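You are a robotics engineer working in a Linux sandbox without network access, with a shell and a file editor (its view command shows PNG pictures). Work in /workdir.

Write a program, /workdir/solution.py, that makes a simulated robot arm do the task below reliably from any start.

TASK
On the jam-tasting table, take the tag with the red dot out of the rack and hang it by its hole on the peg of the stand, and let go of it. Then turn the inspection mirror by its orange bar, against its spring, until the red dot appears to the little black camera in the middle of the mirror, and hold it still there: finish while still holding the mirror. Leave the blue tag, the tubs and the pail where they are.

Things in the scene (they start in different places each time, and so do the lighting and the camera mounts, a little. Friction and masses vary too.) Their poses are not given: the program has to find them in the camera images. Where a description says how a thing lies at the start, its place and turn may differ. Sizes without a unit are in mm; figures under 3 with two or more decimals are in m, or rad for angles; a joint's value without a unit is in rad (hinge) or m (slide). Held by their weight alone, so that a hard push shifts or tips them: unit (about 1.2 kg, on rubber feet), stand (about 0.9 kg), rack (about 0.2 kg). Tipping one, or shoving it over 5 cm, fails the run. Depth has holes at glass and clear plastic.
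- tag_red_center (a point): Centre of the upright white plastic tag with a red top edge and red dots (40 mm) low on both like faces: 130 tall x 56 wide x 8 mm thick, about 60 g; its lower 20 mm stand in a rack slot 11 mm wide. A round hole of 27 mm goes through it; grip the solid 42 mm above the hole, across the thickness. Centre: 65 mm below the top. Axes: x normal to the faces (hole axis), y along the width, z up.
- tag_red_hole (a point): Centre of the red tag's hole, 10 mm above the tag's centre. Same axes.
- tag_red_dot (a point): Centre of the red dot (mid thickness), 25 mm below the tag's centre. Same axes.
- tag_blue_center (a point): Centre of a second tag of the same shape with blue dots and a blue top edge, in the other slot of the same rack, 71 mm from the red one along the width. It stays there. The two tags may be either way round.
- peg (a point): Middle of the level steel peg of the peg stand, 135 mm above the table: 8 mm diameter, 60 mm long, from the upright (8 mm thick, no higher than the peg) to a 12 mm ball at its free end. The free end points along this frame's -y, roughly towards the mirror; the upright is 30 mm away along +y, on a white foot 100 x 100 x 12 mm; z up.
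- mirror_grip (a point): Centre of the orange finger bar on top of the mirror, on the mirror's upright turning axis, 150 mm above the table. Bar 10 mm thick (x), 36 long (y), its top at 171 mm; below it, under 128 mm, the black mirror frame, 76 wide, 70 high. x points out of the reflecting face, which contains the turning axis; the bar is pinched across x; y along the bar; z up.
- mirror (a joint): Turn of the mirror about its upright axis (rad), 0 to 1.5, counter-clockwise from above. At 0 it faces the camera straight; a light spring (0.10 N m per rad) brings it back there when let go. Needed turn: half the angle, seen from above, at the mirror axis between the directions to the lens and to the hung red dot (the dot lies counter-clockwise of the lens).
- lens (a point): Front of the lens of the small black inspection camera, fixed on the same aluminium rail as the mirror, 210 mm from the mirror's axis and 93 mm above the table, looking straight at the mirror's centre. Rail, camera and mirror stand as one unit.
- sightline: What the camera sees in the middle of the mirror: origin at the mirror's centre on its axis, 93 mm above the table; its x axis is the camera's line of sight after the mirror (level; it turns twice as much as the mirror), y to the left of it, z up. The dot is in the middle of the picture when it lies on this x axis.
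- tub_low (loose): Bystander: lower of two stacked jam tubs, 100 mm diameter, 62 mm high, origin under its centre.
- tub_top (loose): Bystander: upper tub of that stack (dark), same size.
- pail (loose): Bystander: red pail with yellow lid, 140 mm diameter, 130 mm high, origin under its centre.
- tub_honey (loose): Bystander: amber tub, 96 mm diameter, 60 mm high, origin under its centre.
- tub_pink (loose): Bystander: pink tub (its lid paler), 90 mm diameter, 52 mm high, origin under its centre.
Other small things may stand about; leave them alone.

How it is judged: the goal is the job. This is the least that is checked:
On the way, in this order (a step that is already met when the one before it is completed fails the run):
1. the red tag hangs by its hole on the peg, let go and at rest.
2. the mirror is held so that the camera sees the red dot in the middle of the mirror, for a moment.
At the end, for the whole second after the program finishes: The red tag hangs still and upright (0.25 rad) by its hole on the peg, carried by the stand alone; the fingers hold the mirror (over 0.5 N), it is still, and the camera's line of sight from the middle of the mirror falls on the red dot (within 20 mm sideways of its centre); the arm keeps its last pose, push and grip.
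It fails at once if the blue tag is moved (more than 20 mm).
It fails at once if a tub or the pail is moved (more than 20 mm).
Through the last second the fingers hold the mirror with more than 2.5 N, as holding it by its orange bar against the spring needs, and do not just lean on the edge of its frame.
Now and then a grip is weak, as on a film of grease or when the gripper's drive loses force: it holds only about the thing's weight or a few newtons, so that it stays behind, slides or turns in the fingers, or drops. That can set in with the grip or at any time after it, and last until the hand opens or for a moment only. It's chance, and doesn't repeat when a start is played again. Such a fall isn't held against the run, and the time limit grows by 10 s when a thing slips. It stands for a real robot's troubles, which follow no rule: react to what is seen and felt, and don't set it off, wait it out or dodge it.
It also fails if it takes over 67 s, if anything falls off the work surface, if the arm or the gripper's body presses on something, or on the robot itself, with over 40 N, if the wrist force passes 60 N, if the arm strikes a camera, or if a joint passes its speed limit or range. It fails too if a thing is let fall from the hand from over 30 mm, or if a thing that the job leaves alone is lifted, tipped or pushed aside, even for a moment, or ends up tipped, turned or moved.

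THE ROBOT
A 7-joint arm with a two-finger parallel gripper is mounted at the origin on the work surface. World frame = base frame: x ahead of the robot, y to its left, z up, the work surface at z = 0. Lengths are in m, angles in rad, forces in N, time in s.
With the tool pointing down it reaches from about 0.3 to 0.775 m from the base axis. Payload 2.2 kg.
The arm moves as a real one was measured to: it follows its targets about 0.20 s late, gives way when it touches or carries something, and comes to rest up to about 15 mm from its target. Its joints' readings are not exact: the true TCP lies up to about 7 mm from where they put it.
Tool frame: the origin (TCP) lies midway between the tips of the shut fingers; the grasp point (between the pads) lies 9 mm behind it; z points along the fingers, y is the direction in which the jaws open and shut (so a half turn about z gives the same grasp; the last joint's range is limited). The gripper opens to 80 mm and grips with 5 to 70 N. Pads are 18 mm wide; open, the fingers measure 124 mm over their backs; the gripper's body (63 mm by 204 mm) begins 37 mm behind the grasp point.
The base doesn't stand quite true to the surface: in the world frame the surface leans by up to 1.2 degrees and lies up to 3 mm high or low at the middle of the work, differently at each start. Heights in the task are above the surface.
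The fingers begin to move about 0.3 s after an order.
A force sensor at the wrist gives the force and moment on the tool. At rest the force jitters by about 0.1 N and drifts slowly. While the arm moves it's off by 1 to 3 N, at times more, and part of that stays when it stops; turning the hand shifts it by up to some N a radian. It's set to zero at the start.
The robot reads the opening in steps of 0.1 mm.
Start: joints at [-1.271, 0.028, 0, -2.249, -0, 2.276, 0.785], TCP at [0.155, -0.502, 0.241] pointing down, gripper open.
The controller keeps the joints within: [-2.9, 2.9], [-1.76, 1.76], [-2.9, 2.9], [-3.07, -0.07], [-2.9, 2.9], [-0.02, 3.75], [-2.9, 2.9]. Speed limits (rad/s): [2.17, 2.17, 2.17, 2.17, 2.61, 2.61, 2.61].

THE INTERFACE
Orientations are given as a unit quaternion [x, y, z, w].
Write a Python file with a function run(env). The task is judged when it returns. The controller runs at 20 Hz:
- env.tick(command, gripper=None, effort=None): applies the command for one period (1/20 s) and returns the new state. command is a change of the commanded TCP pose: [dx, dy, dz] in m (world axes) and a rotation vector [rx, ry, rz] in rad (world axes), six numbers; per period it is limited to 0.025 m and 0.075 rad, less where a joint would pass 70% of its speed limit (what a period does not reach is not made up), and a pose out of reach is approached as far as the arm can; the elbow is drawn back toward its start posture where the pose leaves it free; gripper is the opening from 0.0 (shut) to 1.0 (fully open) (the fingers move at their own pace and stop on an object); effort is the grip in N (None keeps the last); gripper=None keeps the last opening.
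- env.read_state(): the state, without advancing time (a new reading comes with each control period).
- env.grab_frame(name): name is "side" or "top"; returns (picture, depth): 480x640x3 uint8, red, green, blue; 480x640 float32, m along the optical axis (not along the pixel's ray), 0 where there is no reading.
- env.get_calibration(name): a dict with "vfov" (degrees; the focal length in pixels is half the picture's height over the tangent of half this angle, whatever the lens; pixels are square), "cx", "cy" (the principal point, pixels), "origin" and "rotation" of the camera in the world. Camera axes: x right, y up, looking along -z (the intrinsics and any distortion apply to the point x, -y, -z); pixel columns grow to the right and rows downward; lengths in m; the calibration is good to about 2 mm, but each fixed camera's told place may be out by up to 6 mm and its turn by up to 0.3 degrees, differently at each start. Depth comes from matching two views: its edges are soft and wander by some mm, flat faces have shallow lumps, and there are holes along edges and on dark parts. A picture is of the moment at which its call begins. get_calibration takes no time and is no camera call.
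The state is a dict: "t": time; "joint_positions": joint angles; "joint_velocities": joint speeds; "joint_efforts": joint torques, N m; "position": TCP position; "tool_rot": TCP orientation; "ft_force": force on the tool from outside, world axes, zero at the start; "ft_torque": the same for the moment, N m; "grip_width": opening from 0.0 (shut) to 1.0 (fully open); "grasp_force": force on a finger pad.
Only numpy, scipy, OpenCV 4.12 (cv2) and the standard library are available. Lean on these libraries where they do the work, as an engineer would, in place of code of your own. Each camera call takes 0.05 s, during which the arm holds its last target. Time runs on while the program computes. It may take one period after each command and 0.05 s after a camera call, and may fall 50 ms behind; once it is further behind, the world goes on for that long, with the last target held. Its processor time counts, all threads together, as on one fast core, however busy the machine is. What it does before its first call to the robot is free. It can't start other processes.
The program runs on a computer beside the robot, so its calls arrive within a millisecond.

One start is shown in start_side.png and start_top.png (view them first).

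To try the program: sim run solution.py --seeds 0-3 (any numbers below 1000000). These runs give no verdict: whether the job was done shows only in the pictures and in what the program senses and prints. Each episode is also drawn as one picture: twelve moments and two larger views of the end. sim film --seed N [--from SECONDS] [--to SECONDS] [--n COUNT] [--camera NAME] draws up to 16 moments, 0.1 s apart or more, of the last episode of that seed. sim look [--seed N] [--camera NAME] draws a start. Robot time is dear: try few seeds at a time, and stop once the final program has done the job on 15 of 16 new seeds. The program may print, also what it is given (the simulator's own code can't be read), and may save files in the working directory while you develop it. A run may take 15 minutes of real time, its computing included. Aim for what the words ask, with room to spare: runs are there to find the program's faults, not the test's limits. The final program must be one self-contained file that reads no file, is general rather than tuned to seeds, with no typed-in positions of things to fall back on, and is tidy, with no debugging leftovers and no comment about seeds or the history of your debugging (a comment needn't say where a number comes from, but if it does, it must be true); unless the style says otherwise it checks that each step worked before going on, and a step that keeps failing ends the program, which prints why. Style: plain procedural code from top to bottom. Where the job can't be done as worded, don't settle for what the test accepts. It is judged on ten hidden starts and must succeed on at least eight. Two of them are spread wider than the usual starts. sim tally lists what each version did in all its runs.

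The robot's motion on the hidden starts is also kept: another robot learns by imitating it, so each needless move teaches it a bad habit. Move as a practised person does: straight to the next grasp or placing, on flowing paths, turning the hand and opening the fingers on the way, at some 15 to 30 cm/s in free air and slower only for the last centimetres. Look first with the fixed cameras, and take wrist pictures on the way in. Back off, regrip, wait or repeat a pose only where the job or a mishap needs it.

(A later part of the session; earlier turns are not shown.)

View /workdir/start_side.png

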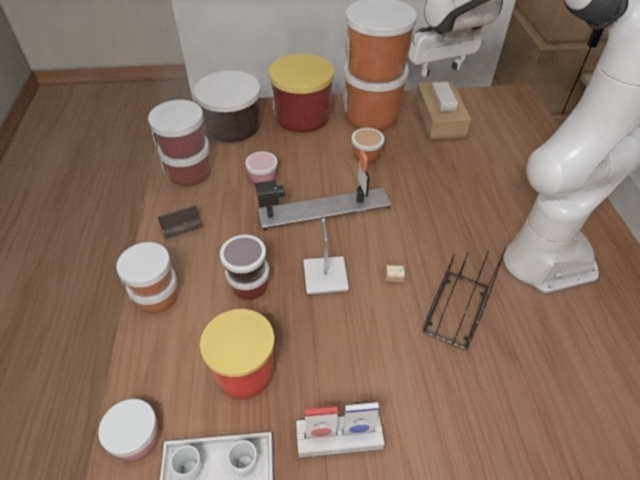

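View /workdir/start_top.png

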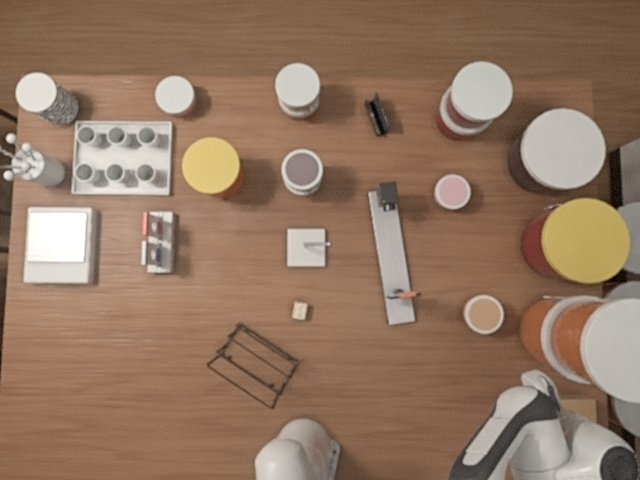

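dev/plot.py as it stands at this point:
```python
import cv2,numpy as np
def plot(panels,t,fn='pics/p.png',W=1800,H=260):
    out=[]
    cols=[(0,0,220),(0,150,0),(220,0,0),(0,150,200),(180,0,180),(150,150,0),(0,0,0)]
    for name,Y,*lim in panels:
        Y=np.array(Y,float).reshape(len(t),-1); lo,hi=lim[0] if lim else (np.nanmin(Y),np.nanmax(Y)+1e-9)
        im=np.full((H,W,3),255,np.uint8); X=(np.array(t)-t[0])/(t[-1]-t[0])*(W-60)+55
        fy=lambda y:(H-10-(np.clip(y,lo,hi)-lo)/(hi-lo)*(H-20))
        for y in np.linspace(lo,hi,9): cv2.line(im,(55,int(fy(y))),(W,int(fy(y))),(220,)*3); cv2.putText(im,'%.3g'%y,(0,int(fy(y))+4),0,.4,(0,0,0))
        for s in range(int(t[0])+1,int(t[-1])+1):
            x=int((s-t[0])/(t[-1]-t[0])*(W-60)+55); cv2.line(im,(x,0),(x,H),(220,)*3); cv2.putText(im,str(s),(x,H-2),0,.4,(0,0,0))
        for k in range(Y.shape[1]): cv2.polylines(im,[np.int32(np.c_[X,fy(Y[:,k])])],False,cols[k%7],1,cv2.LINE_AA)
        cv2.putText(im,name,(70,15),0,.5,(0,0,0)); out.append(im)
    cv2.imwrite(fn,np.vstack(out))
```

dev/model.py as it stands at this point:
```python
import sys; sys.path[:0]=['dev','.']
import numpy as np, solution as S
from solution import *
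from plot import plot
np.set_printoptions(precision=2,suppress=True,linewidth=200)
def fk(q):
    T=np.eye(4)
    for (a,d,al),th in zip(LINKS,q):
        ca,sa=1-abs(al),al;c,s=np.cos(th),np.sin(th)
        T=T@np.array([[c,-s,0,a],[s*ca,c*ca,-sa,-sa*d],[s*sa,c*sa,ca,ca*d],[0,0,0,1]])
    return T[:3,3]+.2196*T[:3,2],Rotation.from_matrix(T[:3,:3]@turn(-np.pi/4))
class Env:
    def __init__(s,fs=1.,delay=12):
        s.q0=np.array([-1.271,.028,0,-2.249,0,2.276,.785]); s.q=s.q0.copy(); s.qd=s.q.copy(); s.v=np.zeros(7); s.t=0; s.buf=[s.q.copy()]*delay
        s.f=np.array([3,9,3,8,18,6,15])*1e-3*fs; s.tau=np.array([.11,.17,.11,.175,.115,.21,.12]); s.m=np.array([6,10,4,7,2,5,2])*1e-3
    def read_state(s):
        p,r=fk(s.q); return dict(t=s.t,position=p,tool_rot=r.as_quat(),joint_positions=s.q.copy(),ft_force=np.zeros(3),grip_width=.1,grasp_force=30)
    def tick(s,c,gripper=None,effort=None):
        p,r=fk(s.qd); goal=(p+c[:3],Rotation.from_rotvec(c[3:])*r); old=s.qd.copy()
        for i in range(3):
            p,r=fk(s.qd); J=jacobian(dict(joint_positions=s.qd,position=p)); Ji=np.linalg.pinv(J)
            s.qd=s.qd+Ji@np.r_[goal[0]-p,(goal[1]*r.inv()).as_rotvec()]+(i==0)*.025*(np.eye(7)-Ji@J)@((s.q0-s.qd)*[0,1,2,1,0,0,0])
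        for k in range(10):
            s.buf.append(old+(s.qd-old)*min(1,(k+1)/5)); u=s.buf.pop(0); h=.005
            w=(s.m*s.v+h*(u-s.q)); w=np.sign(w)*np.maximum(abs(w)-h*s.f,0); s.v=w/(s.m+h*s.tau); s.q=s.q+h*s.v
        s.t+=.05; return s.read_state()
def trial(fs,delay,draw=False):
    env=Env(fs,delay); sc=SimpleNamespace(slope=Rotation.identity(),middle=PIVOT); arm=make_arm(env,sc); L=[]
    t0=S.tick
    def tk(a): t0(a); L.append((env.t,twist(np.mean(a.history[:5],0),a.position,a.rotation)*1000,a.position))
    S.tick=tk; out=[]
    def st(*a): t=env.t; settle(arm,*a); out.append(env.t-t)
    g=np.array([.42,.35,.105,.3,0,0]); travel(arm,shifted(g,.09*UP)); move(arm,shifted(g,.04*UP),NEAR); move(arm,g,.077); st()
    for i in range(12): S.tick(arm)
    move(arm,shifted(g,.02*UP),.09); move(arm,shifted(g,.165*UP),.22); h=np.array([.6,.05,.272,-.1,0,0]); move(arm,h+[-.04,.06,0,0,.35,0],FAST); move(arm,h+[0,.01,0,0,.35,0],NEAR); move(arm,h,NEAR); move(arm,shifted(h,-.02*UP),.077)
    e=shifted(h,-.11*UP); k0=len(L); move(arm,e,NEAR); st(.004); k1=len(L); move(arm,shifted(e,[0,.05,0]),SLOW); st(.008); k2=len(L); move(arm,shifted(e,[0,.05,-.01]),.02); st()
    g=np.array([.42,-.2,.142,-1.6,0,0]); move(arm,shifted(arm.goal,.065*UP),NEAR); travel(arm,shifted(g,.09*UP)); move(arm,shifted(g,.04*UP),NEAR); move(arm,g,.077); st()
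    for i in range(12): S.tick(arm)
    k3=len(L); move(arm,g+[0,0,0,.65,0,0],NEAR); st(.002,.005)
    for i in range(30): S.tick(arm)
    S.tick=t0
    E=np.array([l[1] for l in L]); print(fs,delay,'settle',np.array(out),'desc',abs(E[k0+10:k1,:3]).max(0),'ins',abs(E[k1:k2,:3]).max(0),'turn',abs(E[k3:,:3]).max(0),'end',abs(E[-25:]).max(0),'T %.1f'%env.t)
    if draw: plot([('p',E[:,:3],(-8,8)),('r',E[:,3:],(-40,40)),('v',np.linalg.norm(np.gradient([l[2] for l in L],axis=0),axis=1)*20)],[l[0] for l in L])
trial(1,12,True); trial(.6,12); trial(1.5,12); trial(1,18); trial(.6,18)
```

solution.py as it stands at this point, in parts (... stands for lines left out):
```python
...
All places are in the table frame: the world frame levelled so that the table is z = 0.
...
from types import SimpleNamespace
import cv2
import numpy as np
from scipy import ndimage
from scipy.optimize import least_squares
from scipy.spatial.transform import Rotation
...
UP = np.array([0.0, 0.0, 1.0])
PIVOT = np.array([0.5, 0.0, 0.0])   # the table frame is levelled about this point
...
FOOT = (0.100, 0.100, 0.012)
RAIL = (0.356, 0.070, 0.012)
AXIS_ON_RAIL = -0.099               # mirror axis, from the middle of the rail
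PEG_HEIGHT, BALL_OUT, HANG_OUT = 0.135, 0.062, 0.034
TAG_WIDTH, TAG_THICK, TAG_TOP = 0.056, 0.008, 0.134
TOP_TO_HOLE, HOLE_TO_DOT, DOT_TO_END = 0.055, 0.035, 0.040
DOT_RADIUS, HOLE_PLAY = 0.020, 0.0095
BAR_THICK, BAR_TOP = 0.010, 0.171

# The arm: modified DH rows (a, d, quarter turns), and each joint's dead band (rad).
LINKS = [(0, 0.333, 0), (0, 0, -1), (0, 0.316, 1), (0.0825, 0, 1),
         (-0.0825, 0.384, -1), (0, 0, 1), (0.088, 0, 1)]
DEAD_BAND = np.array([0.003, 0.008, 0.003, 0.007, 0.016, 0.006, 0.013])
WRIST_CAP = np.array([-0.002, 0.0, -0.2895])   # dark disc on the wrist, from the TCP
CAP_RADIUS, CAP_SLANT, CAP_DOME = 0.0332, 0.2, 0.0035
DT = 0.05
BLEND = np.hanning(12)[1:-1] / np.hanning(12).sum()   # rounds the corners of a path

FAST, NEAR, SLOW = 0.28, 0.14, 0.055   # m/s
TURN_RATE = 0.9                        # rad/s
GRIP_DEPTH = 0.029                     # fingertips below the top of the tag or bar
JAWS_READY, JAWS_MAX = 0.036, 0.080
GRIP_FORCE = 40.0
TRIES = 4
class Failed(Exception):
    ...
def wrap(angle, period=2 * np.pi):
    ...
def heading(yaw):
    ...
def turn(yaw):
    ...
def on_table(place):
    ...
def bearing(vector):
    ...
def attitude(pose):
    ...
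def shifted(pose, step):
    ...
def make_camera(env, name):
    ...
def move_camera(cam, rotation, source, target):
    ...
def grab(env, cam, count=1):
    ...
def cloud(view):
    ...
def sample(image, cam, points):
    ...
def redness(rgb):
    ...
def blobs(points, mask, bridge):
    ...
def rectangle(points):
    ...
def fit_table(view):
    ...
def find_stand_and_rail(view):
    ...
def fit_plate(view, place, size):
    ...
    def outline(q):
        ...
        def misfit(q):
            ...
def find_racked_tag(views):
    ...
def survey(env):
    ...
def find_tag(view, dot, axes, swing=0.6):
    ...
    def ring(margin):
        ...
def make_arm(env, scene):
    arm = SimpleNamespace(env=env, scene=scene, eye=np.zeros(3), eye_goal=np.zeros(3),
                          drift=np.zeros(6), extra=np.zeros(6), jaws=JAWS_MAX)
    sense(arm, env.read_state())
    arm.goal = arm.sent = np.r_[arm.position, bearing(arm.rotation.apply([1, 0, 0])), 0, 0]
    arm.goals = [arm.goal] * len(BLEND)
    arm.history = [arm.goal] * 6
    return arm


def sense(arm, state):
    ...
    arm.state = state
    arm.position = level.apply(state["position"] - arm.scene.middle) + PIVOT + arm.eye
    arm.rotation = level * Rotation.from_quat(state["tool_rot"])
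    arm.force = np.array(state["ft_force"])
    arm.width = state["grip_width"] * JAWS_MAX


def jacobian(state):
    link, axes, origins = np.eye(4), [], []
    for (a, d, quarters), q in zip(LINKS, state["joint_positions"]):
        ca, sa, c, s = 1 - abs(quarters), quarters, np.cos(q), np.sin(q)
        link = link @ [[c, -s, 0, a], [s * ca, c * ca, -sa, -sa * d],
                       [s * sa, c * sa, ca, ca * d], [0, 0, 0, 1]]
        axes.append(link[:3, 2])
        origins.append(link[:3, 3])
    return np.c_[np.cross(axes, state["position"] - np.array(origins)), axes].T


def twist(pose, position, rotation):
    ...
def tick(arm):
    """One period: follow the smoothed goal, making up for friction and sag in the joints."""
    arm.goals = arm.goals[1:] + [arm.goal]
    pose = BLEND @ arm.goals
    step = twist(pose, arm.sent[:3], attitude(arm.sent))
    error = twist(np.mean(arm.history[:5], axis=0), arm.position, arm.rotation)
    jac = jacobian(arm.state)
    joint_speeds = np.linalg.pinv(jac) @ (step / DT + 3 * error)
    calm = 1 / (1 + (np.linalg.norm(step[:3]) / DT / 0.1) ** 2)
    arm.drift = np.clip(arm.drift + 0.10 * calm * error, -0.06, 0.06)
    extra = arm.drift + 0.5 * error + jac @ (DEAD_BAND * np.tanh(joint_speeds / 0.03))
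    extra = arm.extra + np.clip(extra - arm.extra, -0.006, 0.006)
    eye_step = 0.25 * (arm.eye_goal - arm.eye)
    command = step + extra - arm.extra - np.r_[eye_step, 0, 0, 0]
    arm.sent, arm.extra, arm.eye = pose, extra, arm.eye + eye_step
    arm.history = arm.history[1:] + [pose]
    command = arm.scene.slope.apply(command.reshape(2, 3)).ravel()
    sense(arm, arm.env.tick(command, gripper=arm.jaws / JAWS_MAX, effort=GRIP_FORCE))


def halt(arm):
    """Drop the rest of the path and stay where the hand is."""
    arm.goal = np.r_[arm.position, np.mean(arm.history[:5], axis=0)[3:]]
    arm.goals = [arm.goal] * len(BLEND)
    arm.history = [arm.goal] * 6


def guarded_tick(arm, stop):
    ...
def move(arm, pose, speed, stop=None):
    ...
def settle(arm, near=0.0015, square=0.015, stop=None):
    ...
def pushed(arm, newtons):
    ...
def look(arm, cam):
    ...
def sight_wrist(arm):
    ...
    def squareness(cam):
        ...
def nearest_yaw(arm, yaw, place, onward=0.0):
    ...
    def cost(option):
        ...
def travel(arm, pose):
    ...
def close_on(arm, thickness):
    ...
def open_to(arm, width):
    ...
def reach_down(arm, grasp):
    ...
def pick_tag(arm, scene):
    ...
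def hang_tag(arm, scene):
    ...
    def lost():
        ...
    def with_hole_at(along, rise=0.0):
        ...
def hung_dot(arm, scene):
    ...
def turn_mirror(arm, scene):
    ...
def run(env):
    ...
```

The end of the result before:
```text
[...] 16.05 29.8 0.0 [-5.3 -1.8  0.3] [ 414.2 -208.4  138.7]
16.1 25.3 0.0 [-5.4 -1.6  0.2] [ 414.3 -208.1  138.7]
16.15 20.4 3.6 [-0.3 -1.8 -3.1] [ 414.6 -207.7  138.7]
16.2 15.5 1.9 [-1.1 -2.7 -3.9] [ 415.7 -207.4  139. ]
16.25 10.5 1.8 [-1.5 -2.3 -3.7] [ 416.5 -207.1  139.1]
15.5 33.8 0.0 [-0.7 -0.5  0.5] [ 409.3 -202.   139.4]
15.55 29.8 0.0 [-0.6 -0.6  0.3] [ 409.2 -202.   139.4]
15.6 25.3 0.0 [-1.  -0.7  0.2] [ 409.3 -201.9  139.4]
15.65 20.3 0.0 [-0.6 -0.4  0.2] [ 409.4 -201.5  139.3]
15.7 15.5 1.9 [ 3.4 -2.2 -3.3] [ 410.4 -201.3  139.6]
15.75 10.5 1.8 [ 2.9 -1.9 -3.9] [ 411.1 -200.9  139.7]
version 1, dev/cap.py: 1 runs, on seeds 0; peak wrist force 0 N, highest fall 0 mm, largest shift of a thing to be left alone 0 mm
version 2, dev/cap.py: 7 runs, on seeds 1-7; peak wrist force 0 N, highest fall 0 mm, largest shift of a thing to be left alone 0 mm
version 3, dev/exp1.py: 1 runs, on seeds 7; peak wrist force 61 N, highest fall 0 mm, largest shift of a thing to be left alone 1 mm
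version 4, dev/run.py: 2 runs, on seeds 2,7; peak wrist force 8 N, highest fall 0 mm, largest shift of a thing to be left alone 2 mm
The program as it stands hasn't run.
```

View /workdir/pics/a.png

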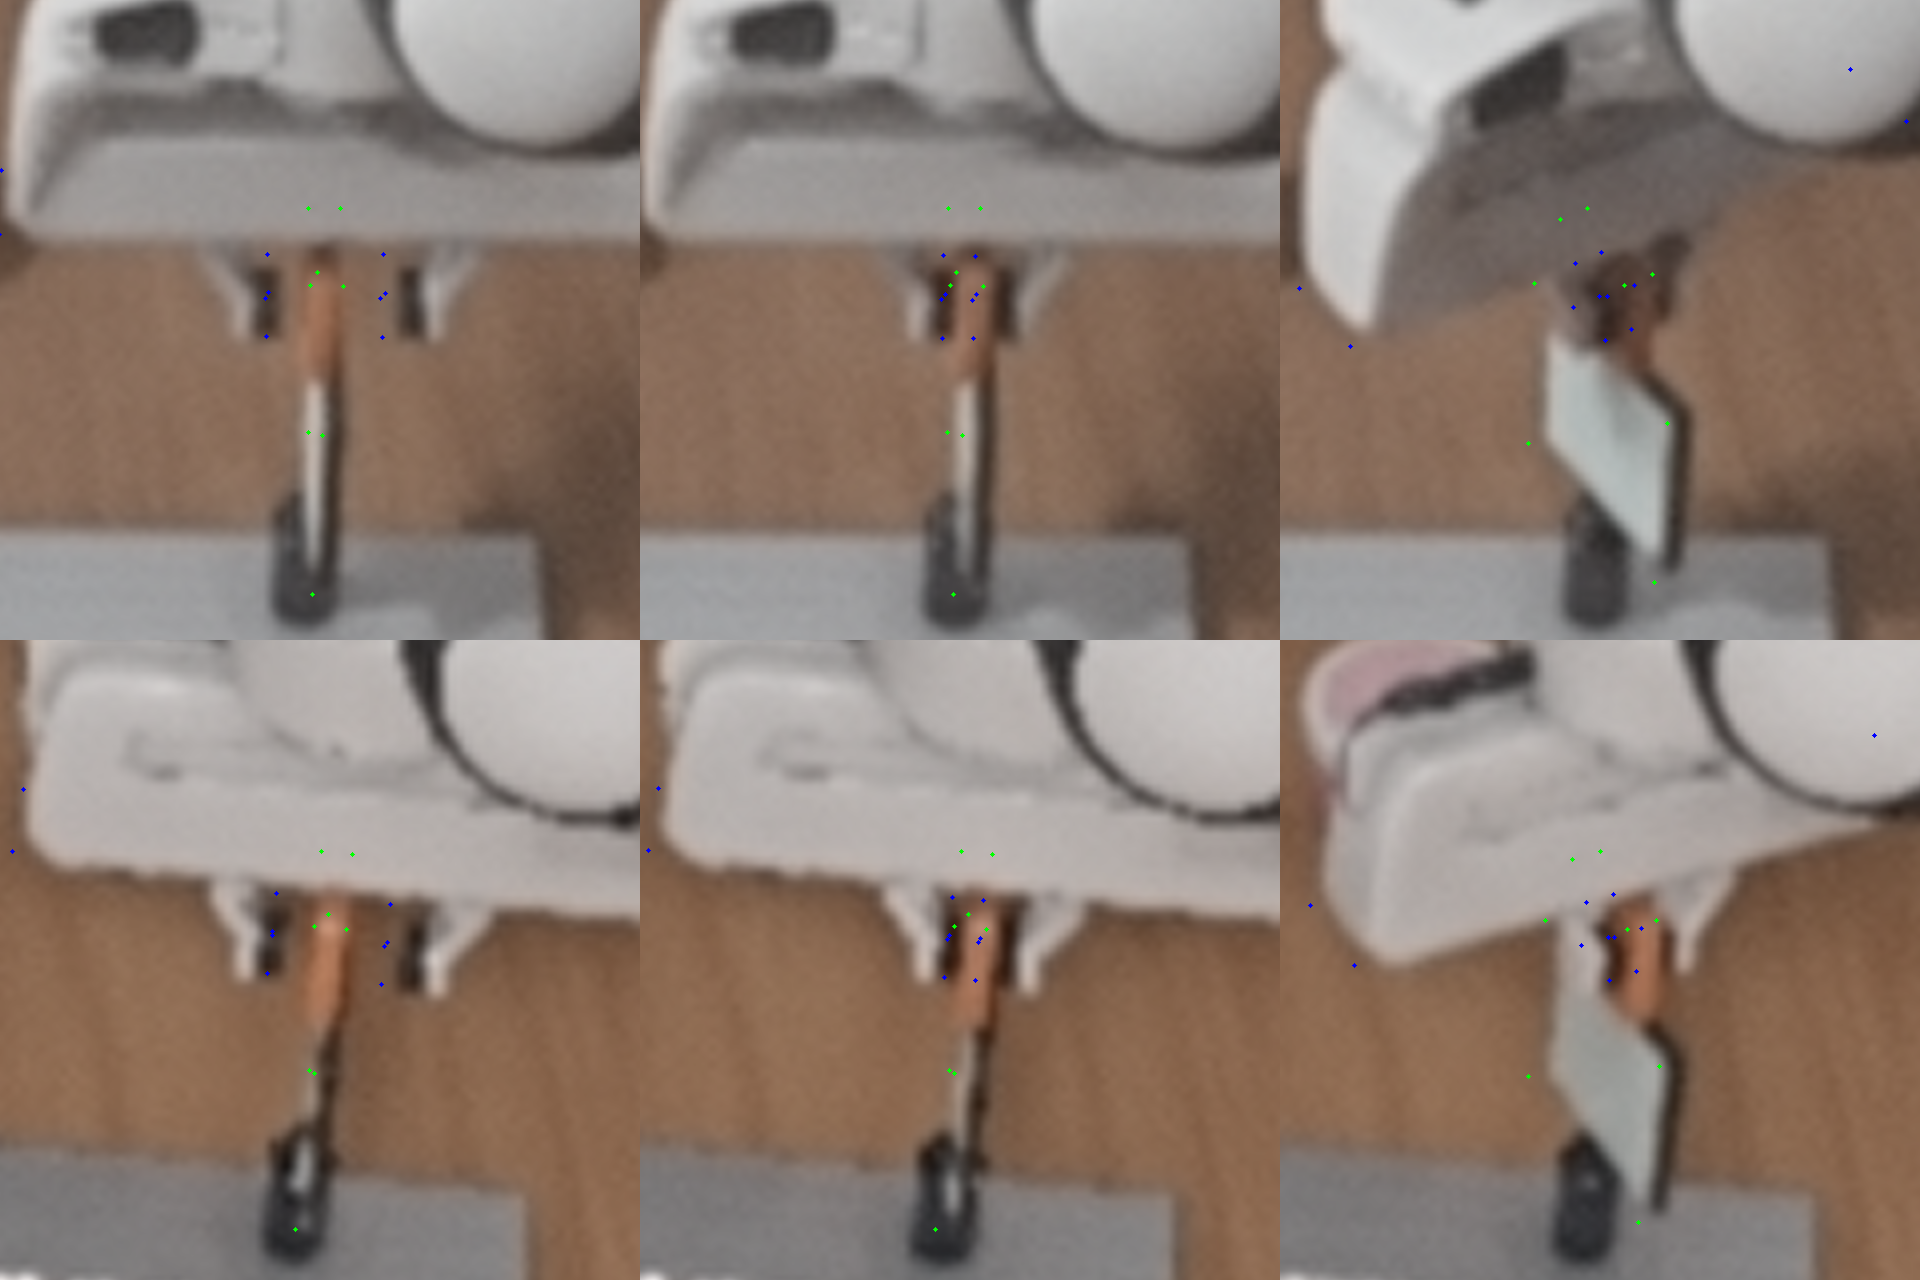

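```bash
cd /workdir; sed -i 's/^trial(1,12,True).*/if __name__=="__main__": trial(1,12,True); trial(.6,12); trial(1.5,12); trial(1,16); trial(.6,16)/' dev/model.py; cat > dev/id2.py <<'E'
import sys; sys.path[:0]=['dev','.']
from model import *; import pickle
from scipy.ndimage import gaussian_filter1d as gf
np.set_printoptions(precision=4,suppress=True)
D=[]
for fn in sys.argv[1:]:
  d=pickle.load(open(fn,'rb')); rec=[r for r in d['rec'] if r[3]['t']<15]
  s0=d['frames'][0][1]; q=np.array([r[3]['joint_positions'] for r in rec]); t=np.array([r[3]['t'] for r in rec])
  qd=s0['joint_positions'].copy(); p,r=fk(qd); Q=[]
  for i,(c,_,_,s) in enumerate(rec):
    p=p+c[:3]; r=Rotation.from_rotvec(c[3:])*r; lead=q[min(i+3,len(q)-1)]
    for k in range(4):
      pp,rr=fk(qd); J=jacobian(dict(joint_positions=qd,position=pp)); Ji=np.linalg.pinv(J)
      qd=qd+Ji@np.r_[p-pp,(r*rr.inv()).as_rotvec()]+(k<2)*(np.eye(7)-Ji@J)@(lead-qd)
    Q.append(qd)
  D.append((t,np.array(Q),q,s0['joint_positions']))
def simu(x,t,Q,q0):
  f,tau,m=abs(x[:21].reshape(3,7)); h=.01; T=np.arange(t[0]-.05,t[-1]+.01,h)
  tt=np.c_[t-.0499,t].ravel(); QQ=np.stack([np.vstack([q0,Q[:-1]]),Q],1).reshape(-1,7)
  U=np.array([np.interp(T-x[21],tt,QQ[:,j]) for j in range(7)]).T; q=q0.copy(); v=np.zeros(7); O=[]
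  for u in U:
    O.append(q); w=m*v+h*(u-q); w=np.sign(w)*np.maximum(abs(w)-h*f,0); v=w/(m+h*tau); q=q+h*v
  O=np.array(O); return np.array([np.interp(t,T,O[:,j]) for j in range(7)]).T
def res(x,hp=True):
  R=np.vstack([simu(x,t,Q,q0)-q for t,Q,q,q0 in D]); return ((R-gf(R,15,axis=0)) if hp else R).ravel()*1000
x0=np.r_[np.array([3,9,3,8,18,6,15])*1e-3,[.11,.17,.11,.175,.115,.21,.12],np.array([6,10,4,7,2,5,2])*1e-3,.03]
fit=least_squares(res,x0,x_scale=x0,diff_step=1e-2,max_nfev=15); print(fit.x[:21].reshape(3,7),fit.x[21],res(x0).std(),fit.fun.reshape(-1,7).std(0))
R=res(fit.x,False).reshape(-1,7); plot([('res',R)],np.arange(len(R))*.05,H=500)
E
python3 dev/id2.py logs/run_390222.pkl logs/run_412095.pkl
```

View /workdir/pics/p.png

```text
[[ 0.0045  0.0117  0.0022  0.0103  0.0251  0.0206  0.0232]
 [ 0.1101  0.1958  0.127   0.2026  0.1116  0.1218  0.1132]
 [ 0.0022  0.0091  0.0035  0.0064 -0.0005  0.0043  0.0028]] 0.07935506460842556 9.76176316237481 [4.307  6.6389 4.1376 5.4672 1.868  3.3725 4.7248]
```

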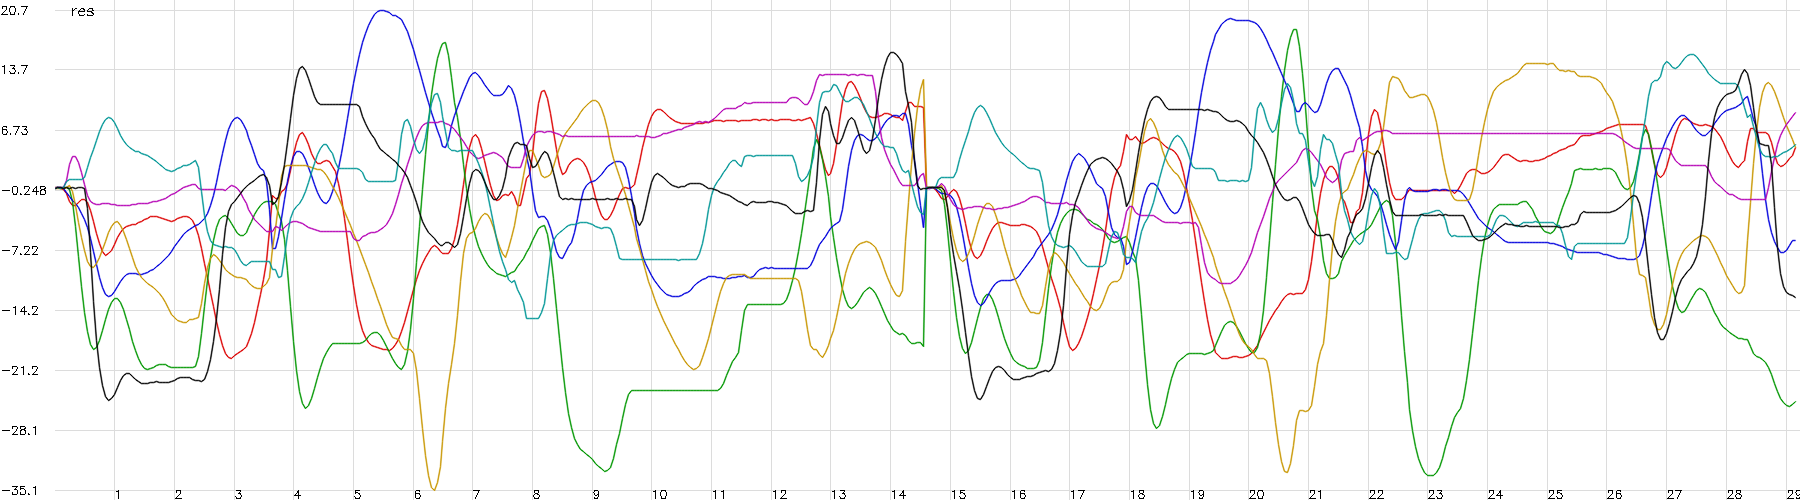

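```bash
cd /workdir; cat > dev/dyn.py <<'E'
import numpy as np
from solution import LINKS
MS=[4.97,.647,3.229,3.588,1.226,1.667,.736+.73]
CM=[[.0039,.002,-.048],[-.003,-.0287,.0035],[.0275,.039,-.0665],[-.053,.1044,.0275],[-.012,.041,-.038],[.06,-.014,-.0105],[.003,-.003,.1]]
IN=[.01,.02,.028,.025,.024,.004,.006]
def MJ(q):
    T=np.eye(4);Z=[];O=[];M=np.zeros((7,7))
    for i,((a,d,al),th) in enumerate(zip(LINKS,q)):
        ca,sa=1-abs(al),al;c,s=np.cos(th),np.sin(th)
        T=T@np.array([[c,-s,0,a],[s*ca,c*ca,-sa,-sa*d],[s*sa,c*sa,ca,ca*d],[0,0,0,1]]);Z.append(T[:3,2]);O.append(T[:3,3])
        z=np.array(Z); Jv=np.cross(z,T[:3,:3]@CM[i]+T[:3,3]-np.array(O)); M[:i+1,:i+1]+=MS[i]*Jv@Jv.T+IN[i]*z@z.T
    p=T[:3,3]+.107*T[:3,2]
    return M,np.vstack([np.cross(Z,p-np.array(O)).T,np.array(Z).T])
X0=np.r_[[40,30,50,25,35,25,10],[4,6,5,5,3,2,1],[.5,.8,.5,.8,.6,.3,.3],750,15,37,2,.15,.05]
def mats(X,M,J):
    A=J[:3].T@J[:3];B=J[3:].T@J[3:];I=np.eye(7); x=lambda k:X[:,k,None,None]
    return M+x(25)*I, X[:,:7,None]*I+x(21)*A+x(22)*B, X[:,7:14,None]*I+x(23)*A+x(24)*B
def stepd(X,mkd,q,v,u,h):
    M,K,D=mkd; A=M+h*D; b=(M@v[...,None]+h*K@(u-q)[...,None])[...,0]; f=h*X[:,14:21]; v=v.copy()
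    for it in range(4):
        for j in range(7):
            w=b[:,j]-(A[:,j]*v).sum(1)+A[:,j,j]*v[:,j]; v[:,j]=np.sign(w)*np.maximum(abs(w)-f[:,j],0)/A[:,j,j]
    return q+h*v,v
E
python3 - <<'E'
s=open('/workdir/dev/id2.py').read()
s=s[:s.index('def simu')]+'''
from dyn import *
PRE=[[MJ(x) for x in q] for t,Q,q,q0 in D]
def simu(X,t,Q,qm,q0,pre):
  h=.0125; T=np.arange(t[0]-.05,t[-1]+.02,h)
  tt=np.c_[t-.0499,t].ravel(); QQ=np.stack([np.vstack([q0,Q[:-1]]),Q],1).reshape(-1,7)
  U=np.array([np.interp(T[:,None]-X[:,26],tt,QQ[:,j]) for j in range(7)]).transpose(1,2,0); q=np.tile(q0,(len(X),1)); v=0*q; O=[]; last=-1
  for u,ti in zip(U,T):
    k=min(np.searchsorted(t,ti),len(t)-1)
    if k!=last: mkd=mats(X,*pre[k]); last=k
    O.append(q); q,v=stepd(X,mkd,q,v,u,h)
  O=np.array(O)[np.round((t-T[0])/h).astype(int)]-qm[:,None]
  return np.einsum('tij,tbj->bti',np.array([jacobian(dict(joint_positions=x,position=fk(x)[0])) for x in qm]),O)*[1,1,1,.3,.3,.3]*1000
def res(L):
  X=X0*np.exp(L); R=np.concatenate([simu(X,*d,p) for d,p in zip(D,PRE)],1); return np.c_[(R-.7*gf(R,15,axis=1)).reshape(len(X),-1),3*L],R
L=np.zeros(27)
for it in range(10):
  r,R=res(np.vstack([L,L+.03*np.eye(27)])); J=((r[1:]-r[0])/.03).T; print(r[0].std(),R[0].std(0))
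  C=np.array([L-np.linalg.solve(J.T@J+lam*np.eye(27),J.T@r[0]) for lam in (1,10,100,1e3,1e4,1e5)]); L=C[(res(C)[0]**2).sum(1).argmin()]
X=X0*np.exp(L); print(X[:21].reshape(3,7),X[21:]); np.save('dev/X.npy',X)
plot([('res',R[0])],np.arange(R.shape[1])*.05,H=500)
'''
open('/workdir/dev/id3.py','w').write(s)
E
time python3 dev/id3.py logs/run_390222.pkl logs/run_412095.pkl
```

```text
4.087376836017733 [ 7.2935 10.742   7.3264  3.5695  2.172   3.3464]
1.41546892387373 [1.7499 1.6611 1.4972 2.5953 1.8035 2.0552]
0.7587909158469528 [0.7797 0.7603 1.3289 1.1264 0.7412 0.6515]
0.7077706397809164 [0.7304 0.5942 1.3212 1.0205 0.7572 0.4659]
0.7071064474579825 [0.73   0.5973 1.3301 1.0231 0.7657 0.4502]
0.7070542349153152 [0.7307 0.5984 1.3322 1.0175 0.7691 0.4488]
0.706966938912817 [0.7289 0.598  1.3333 1.0133 0.7709 0.4476]
0.706966748552049 [0.7283 0.598  1.3338 1.0135 0.7714 0.4475]
0.7069671318465266 [0.7282 0.5981 1.3339 1.0135 0.7714 0.4475]
0.7069669672679776 [0.7277 0.5982 1.3341 1.0135 0.7716 0.4474]
[[48.2428 31.908  62.6915 24.7657 36.4694 22.9119 11.1843]
 [ 5.8963  8.1273  7.9499  6.2315  4.129   2.233   1.4282]
 [ 0.7691  1.1302  0.4151  0.8021  1.1381  0.5772  0.4053]] [363.9664  14.0426  34.3371   1.9279   0.0503   0.0645]

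real	0m14.044s
user	0m14.518s
sys	0m0.116s
```

```bash
cd /workdir; python3 - <<'E'
s=open('solution.py').read()
a=s.index('# The arm: modified'); b=s.index('WRIST_CAP =')
s=s[:a]+'''# The arm: modified DH rows (a, d, quarter turns), and its servo as fitted to recorded motion.
LINKS = [(0, 0.333, 0), (0, 0, -1), (0, 0.316, 1), (0.0825, 0, 1),
         (-0.0825, 0.384, -1), (0, 0, 1), (0.088, 0, 1)]
JOINT_STIFFNESS = np.diag([48, 32, 63, 25, 36, 23, 11])
JOINT_DAMPING = np.diag([5.9, 8.1, 7.9, 6.2, 4.1, 2.2, 1.4])
JOINT_FRICTION = np.array([0.77, 1.13, 0.42, 0.80, 1.14, 0.58, 0.41])
TOOL_STIFFNESS = np.diag([300, 300, 300, 14, 14, 14])
TOOL_DAMPING = np.diag([30, 30, 30, 2, 2, 2])
G = dict(p=.3, i=.08, w=3, w0=.03, f=.9, tau=.13, n=4)
'''+s[b:]
a=s.index('    error = twist(np.mean(arm.history[:5]'); b=s.index('    eye_step =')
s=s[:a]+'''    error = twist(np.mean(arm.history[1:5], axis=0), arm.position, arm.rotation)
    jac = jacobian(arm.state)
    inverse = np.linalg.pinv(jac)
    speeds = inverse @ step / DT
    elbow = (np.eye(7) - inverse @ jac) @ arm.state["joint_velocities"]
    flange = jacobian(arm.state, .112)
    friction = G["f"] * JOINT_FRICTION * np.tanh((speeds + elbow + G["w"] * inverse @ error) / G["w0"])
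    drag = (JOINT_DAMPING + flange.T @ TOOL_DAMPING @ flange) @ (speeds + elbow)
    lead = jac @ np.linalg.solve(JOINT_STIFFNESS + flange.T @ TOOL_STIFFNESS @ flange, friction + drag)
    calm = 1 / (1 + (np.linalg.norm(step * [1, 1, 1, 0.3, 0.3, 0.3]) / DT / 0.1) ** 2)
    arm.drift = np.clip(arm.drift + G["i"] * calm * error, -0.06, 0.06)
    extra = arm.drift + G["p"] * error + lead - G["tau"] * step / DT
    extra = arm.extra + np.clip(extra - arm.extra, -0.01, 0.01)
'''+s[b:]
s=s.replace('history[:5]','history[1:5]').replace('def jacobian(state):','def jacobian(state, back=0):').replace('state["position"] - np.array(origins)','state["position"] - back * axes[6] - np.array(origins)').replace('[300, 300, 300,','[360, 360, 360,').replace('[30, 30, 30,','[34, 34, 34,')
open('solution.py','w').write(s)
s=open('dev/model.py').read()
s=s.replace("from plot import plot","from plot import plot; from dyn import *")
s=s.replace("s.buf=[s.q.copy()]*delay","s.buf=[s.q.copy()]*delay; s.X=np.load('dev/X.npy')[None].copy(); s.X[0,14:21]*=fs")
a=s.index("        for k in range(10)"); b=s.index("        s.t+=.05")
s=s[:a]+'''        mkd=mats(s.X,*MJ(s.q))
        for k in range(4):
            s.buf.append(old+(s.qd-old)*k/4); q,v=stepd(s.X,mkd,s.q[None],s.v[None],s.buf.pop(0)[None],.0125); s.q,s.v=q[0],v[0]
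'''+s[b:]
s=s.replace("ft_force=","joint_velocities=s.v.copy(),ft_force=").replace('history[:5]','history[1:5]')
s=s.replace("    E=np.array([l[1] for l in L]); print","    E=np.array([l[1] for l in L]); W=E*[1,1,1,.2,.2,.2]; cost=np.sqrt((W[k0+10:k2]**2).sum(1).mean())+np.sqrt((W[k3-15:]**2).sum(1).mean())+.3*np.sqrt((W**2).sum(1).mean())+.5*sum(out)\n    if draw is not None: print")
s=s.replace("if __name__","    return cost\nif __name__").replace("trial(1,12,True); trial(.6,12); trial(1.5,12); trial(1,16); trial(.6,16)","trial(1,5,True); trial(.7,5); trial(1.4,5); trial(1,7); trial(.7,7)")
open('dev/model.py','w').write(s)
E
python3 dev/model.py
cat > dev/tune.py <<'E'
import os; os.environ['OPENBLAS_NUM_THREADS']='1'
import sys; sys.path[:0]=['dev','.']
from model import *; from multiprocessing import Pool
def c(g):
    S.G.update(g); return np.mean([trial(1,5,None),trial(.7,6,None),trial(1.35,5,None)])
best=dict(S.G); bc=c(best); rng=np.random.default_rng(0); print(bc)
with Pool(4) as P:
  for it in range(14):
    C=[{k:v*np.exp(rng.normal()*(.12 if k in('tau','f') else .35)) for k,v in best.items()} for _ in range(8)]; r=P.map(c,C)
    if min(r)<bc: bc=min(r); best=C[np.argmin(r)]; print(round(bc,2),{k:round(float(v),3) for k,v in best.items()})
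E
time python3 dev/tune.py
```

```text
1 5 settle [1.9  0.4  0.25 0.7  1.4  0.5 ] desc [1.15 2.86 9.97] ins [0.65 3.41 4.54] turn [0.97 1.34 0.6 ] end [ 0.97  0.63  0.49  1.1   1.77 11.03] T 20.6
0.7 5 settle [1.05 0.4  0.25 0.3  0.8  0.5 ] desc [1.74 3.51 7.99] ins [0.91 3.45 5.4 ] turn [1.05 0.77 0.77] end [1.05 0.43 0.43 0.4  0.33 9.72] T 18.8
1.4 5 settle [2.   0.45 0.25 1.7  2.   0.5 ] desc [ 0.67  2.02 12.41] ins [0.95 3.71 3.8 ] turn [1.16 1.64 0.8 ] end [ 1.1   0.54  0.69  2.39  1.12 10.56] T 22.4
1 7 settle [1.85 0.45 0.25 0.85 2.   0.5 ] desc [ 1.7   4.06 13.34] ins [1.27 4.75 6.13] turn [1.09 0.8  0.54] end [ 1.07  0.47  0.54  0.11  0.86 17.52] T 21.4
0.7 7 settle [1.5  0.4  0.25 0.3  1.45 0.5 ] desc [ 2.07  4.3  11.4 ] ins [1.08 4.63 6.91] turn [0.94 0.82 0.69] end [ 0.94  0.82  0.43  0.96  0.62 13.31] T 19.9
14.83406579282295
9.57 {'p': 0.418, 'i': 0.063, 'w': 1.927, 'w0': 0.024, 'f': 0.904, 'tau': 0.098, 'n': 3.705}
7.25 {'p': 0.426, 'i': 0.079, 'w': 2.738, 'w0': 0.019, 'f': 1.126, 'tau': 0.084, 'n': 2.939}
6.53 {'p': 0.41, 'i': 0.06, 'w': 3.995, 'w0': 0.018, 'f': 1.137, 'tau': 0.076, 'n': 2.458}
6.31 {'p': 0.529, 'i': 0.08, 'w': 3.382, 'w0': 0.019, 'f': 0.973, 'tau': 0.072, 'n': 3.982}
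5.8 {'p': 0.444, 'i': 0.128, 'w': 4.803, 'w0': 0.018, 'f': 0.92, 'tau': 0.063, 'n': 3.117}
5.79 {'p': 0.52, 'i': 0.112, 'w': 4.446, 'w0': 0.015, 'f': 0.647, 'tau': 0.064, 'n': 2.143}
5.76 {'p': 0.484, 'i': 0.092, 'w': 5.355, 'w0': 0.015, 'f': 0.783, 'tau': 0.056, 'n': 2.433}
5.75 {'p': 0.335, 'i': 0.137, 'w': 7.782, 'w0': 0.017, 'f': 0.711, 'tau': 0.056, 'n': 2.192}

real	1m20.649s
user	5m3.420s
sys	0m0.189s
```

```bash
cd /workdir; sed -i 's/^G = .*/G = dict(p=.4, i=.1, w=5, w0=.018, f=.8, tau=.06)/' solution.py; python3 dev/model.py
```

View /workdir/pics/p.png

```text
1 5 settle [0.45 0.4  0.25 0.3  0.45 0.5 ] desc [0.31 2.28 2.91] ins [0.49 0.82 3.35] turn [0.3  0.54 0.45] end [0.26 0.47 0.45 2.19 1.85 1.46] T 17.8
0.7 5 settle [0.45 0.35 0.25 0.3  0.4  0.5 ] desc [0.45 2.76 2.95] ins [0.8  1.12 4.08] turn [0.43 0.51 0.26] end [0.38 0.41 0.1  1.05 0.22 2.04] T 17.7
1.4 5 settle [0.45 0.4  0.25 0.35 0.6  0.5 ] desc [0.79 1.87 2.72] ins [1.02 1.25 2.56] turn [0.76 0.91 0.26] end [0.65 0.77 0.26 2.06 2.16 1.33] T 18.0
1 7 settle [0.55 0.4  0.25 0.3  0.5  0.45] desc [0.95 3.65 4.3 ] ins [1.18 2.08 4.51] turn [0.53 0.58 0.65] end [0.53 0.58 0.61 2.   0.95 6.77] T 17.9
0.7 7 settle [0.55 0.4  0.25 0.3  0.5  0.5 ] desc [0.79 3.71 3.7 ] ins [0.57 2.08 5.37] turn [0.7  0.56 0.46] end [0.67 0.45 0.27 0.99 1.33 4.88] T 18.0
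```

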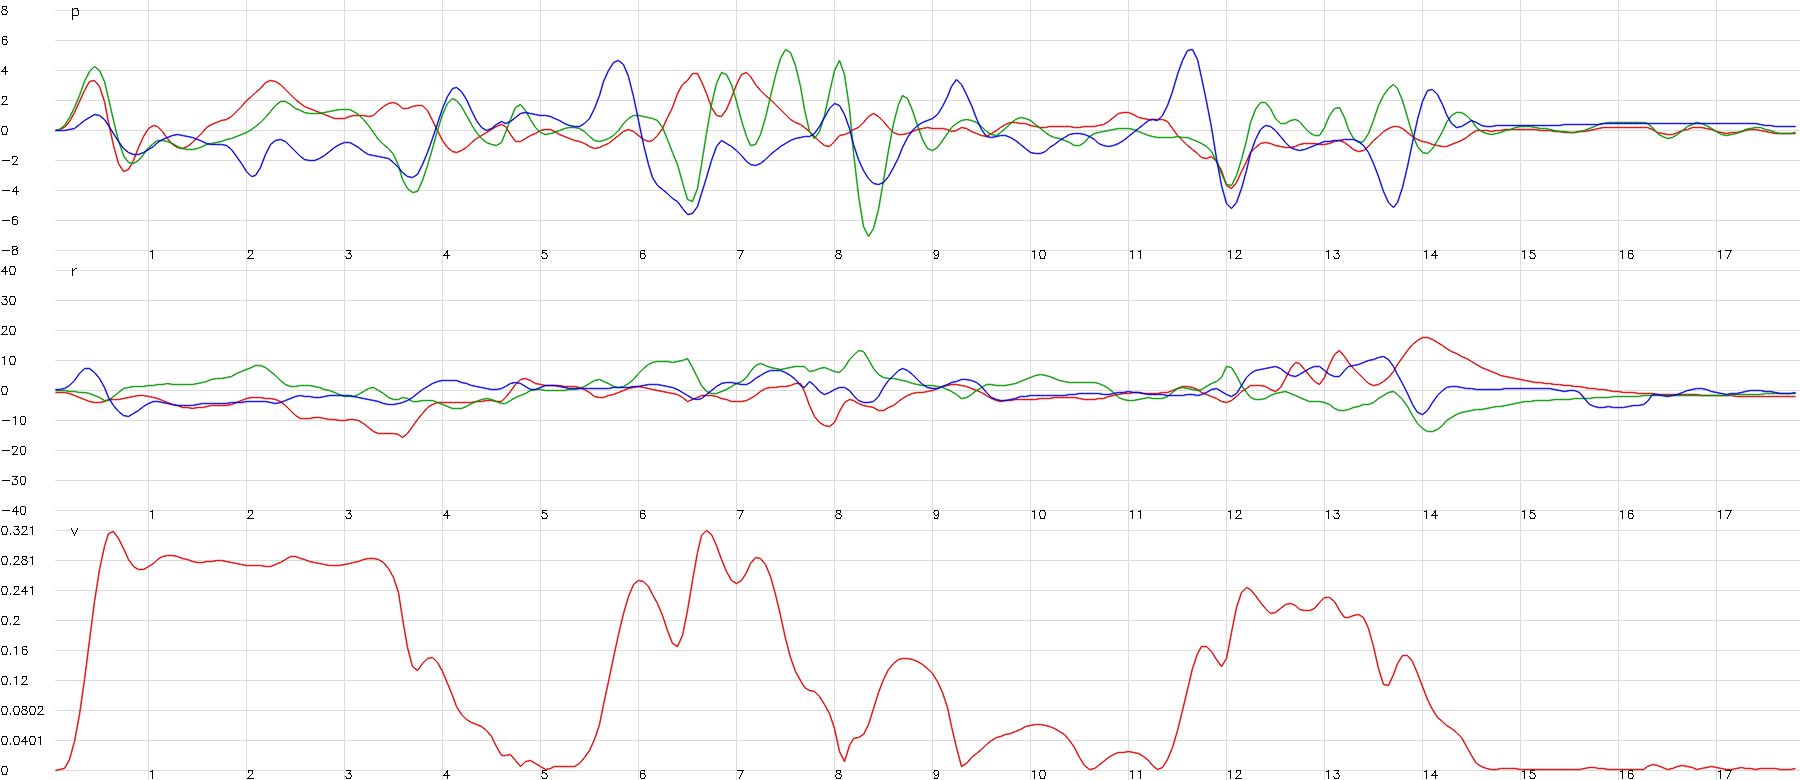

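```bash
cd /workdir; python3 - <<'E'
s=open('solution.py').read()
s=s.replace('''    extra = arm.drift + G["p"] * error + lead - G["tau"] * step / DT
''','''    extra = arm.drift + G["p"] * error + lead - G["tau"] * step / DT
    extra[:3] += G["a"] * (step - arm.step)[:3] / DT ** 2
    arm.step = step
''').replace('extra=np.zeros(6),','extra=np.zeros(6), step=np.zeros(6),').replace('tau=.06)','tau=.06, a=.004)')
open('solution.py','w').write(s)
s=open('dev/model.py').read()
s=s.replace("move(arm,h+[-.04,.06,0,0,.35,0],FAST); move(arm,h+[0,.01,0,0,.35,0],NEAR); move(arm,h,NEAR); move(arm,shifted(h,-.02*UP),.077)","move(arm,h+[-.04,.11,0,0,.4,0],FAST); move(arm,h+[0,.07,0,0,.4,0],NEAR); move(arm,h,.11); move(arm,shifted(h,-.02*UP),.09)")
s=s.replace("+.5*sum(out)","+.5*sum(out)+2*np.sqrt((np.diff(W,axis=0)**2).sum(1).mean())")
open('dev/model.py','w').write(s)
E
sed -i 's/range(14)/range(22)/' dev/tune.py; python3 dev/tune.py
```

```text
6.11104598902977
5.82 {'p': 0.418, 'i': 0.095, 'w': 6.256, 'w0': 0.019, 'f': 0.75, 'tau': 0.063, 'a': 0.006}
5.71 {'p': 0.284, 'i': 0.106, 'w': 8.747, 'w0': 0.018, 'f': 0.789, 'tau': 0.06, 'a': 0.006}
5.7 {'p': 0.262, 'i': 0.114, 'w': 11.056, 'w0': 0.021, 'f': 0.813, 'tau': 0.059, 'a': 0.008}
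```

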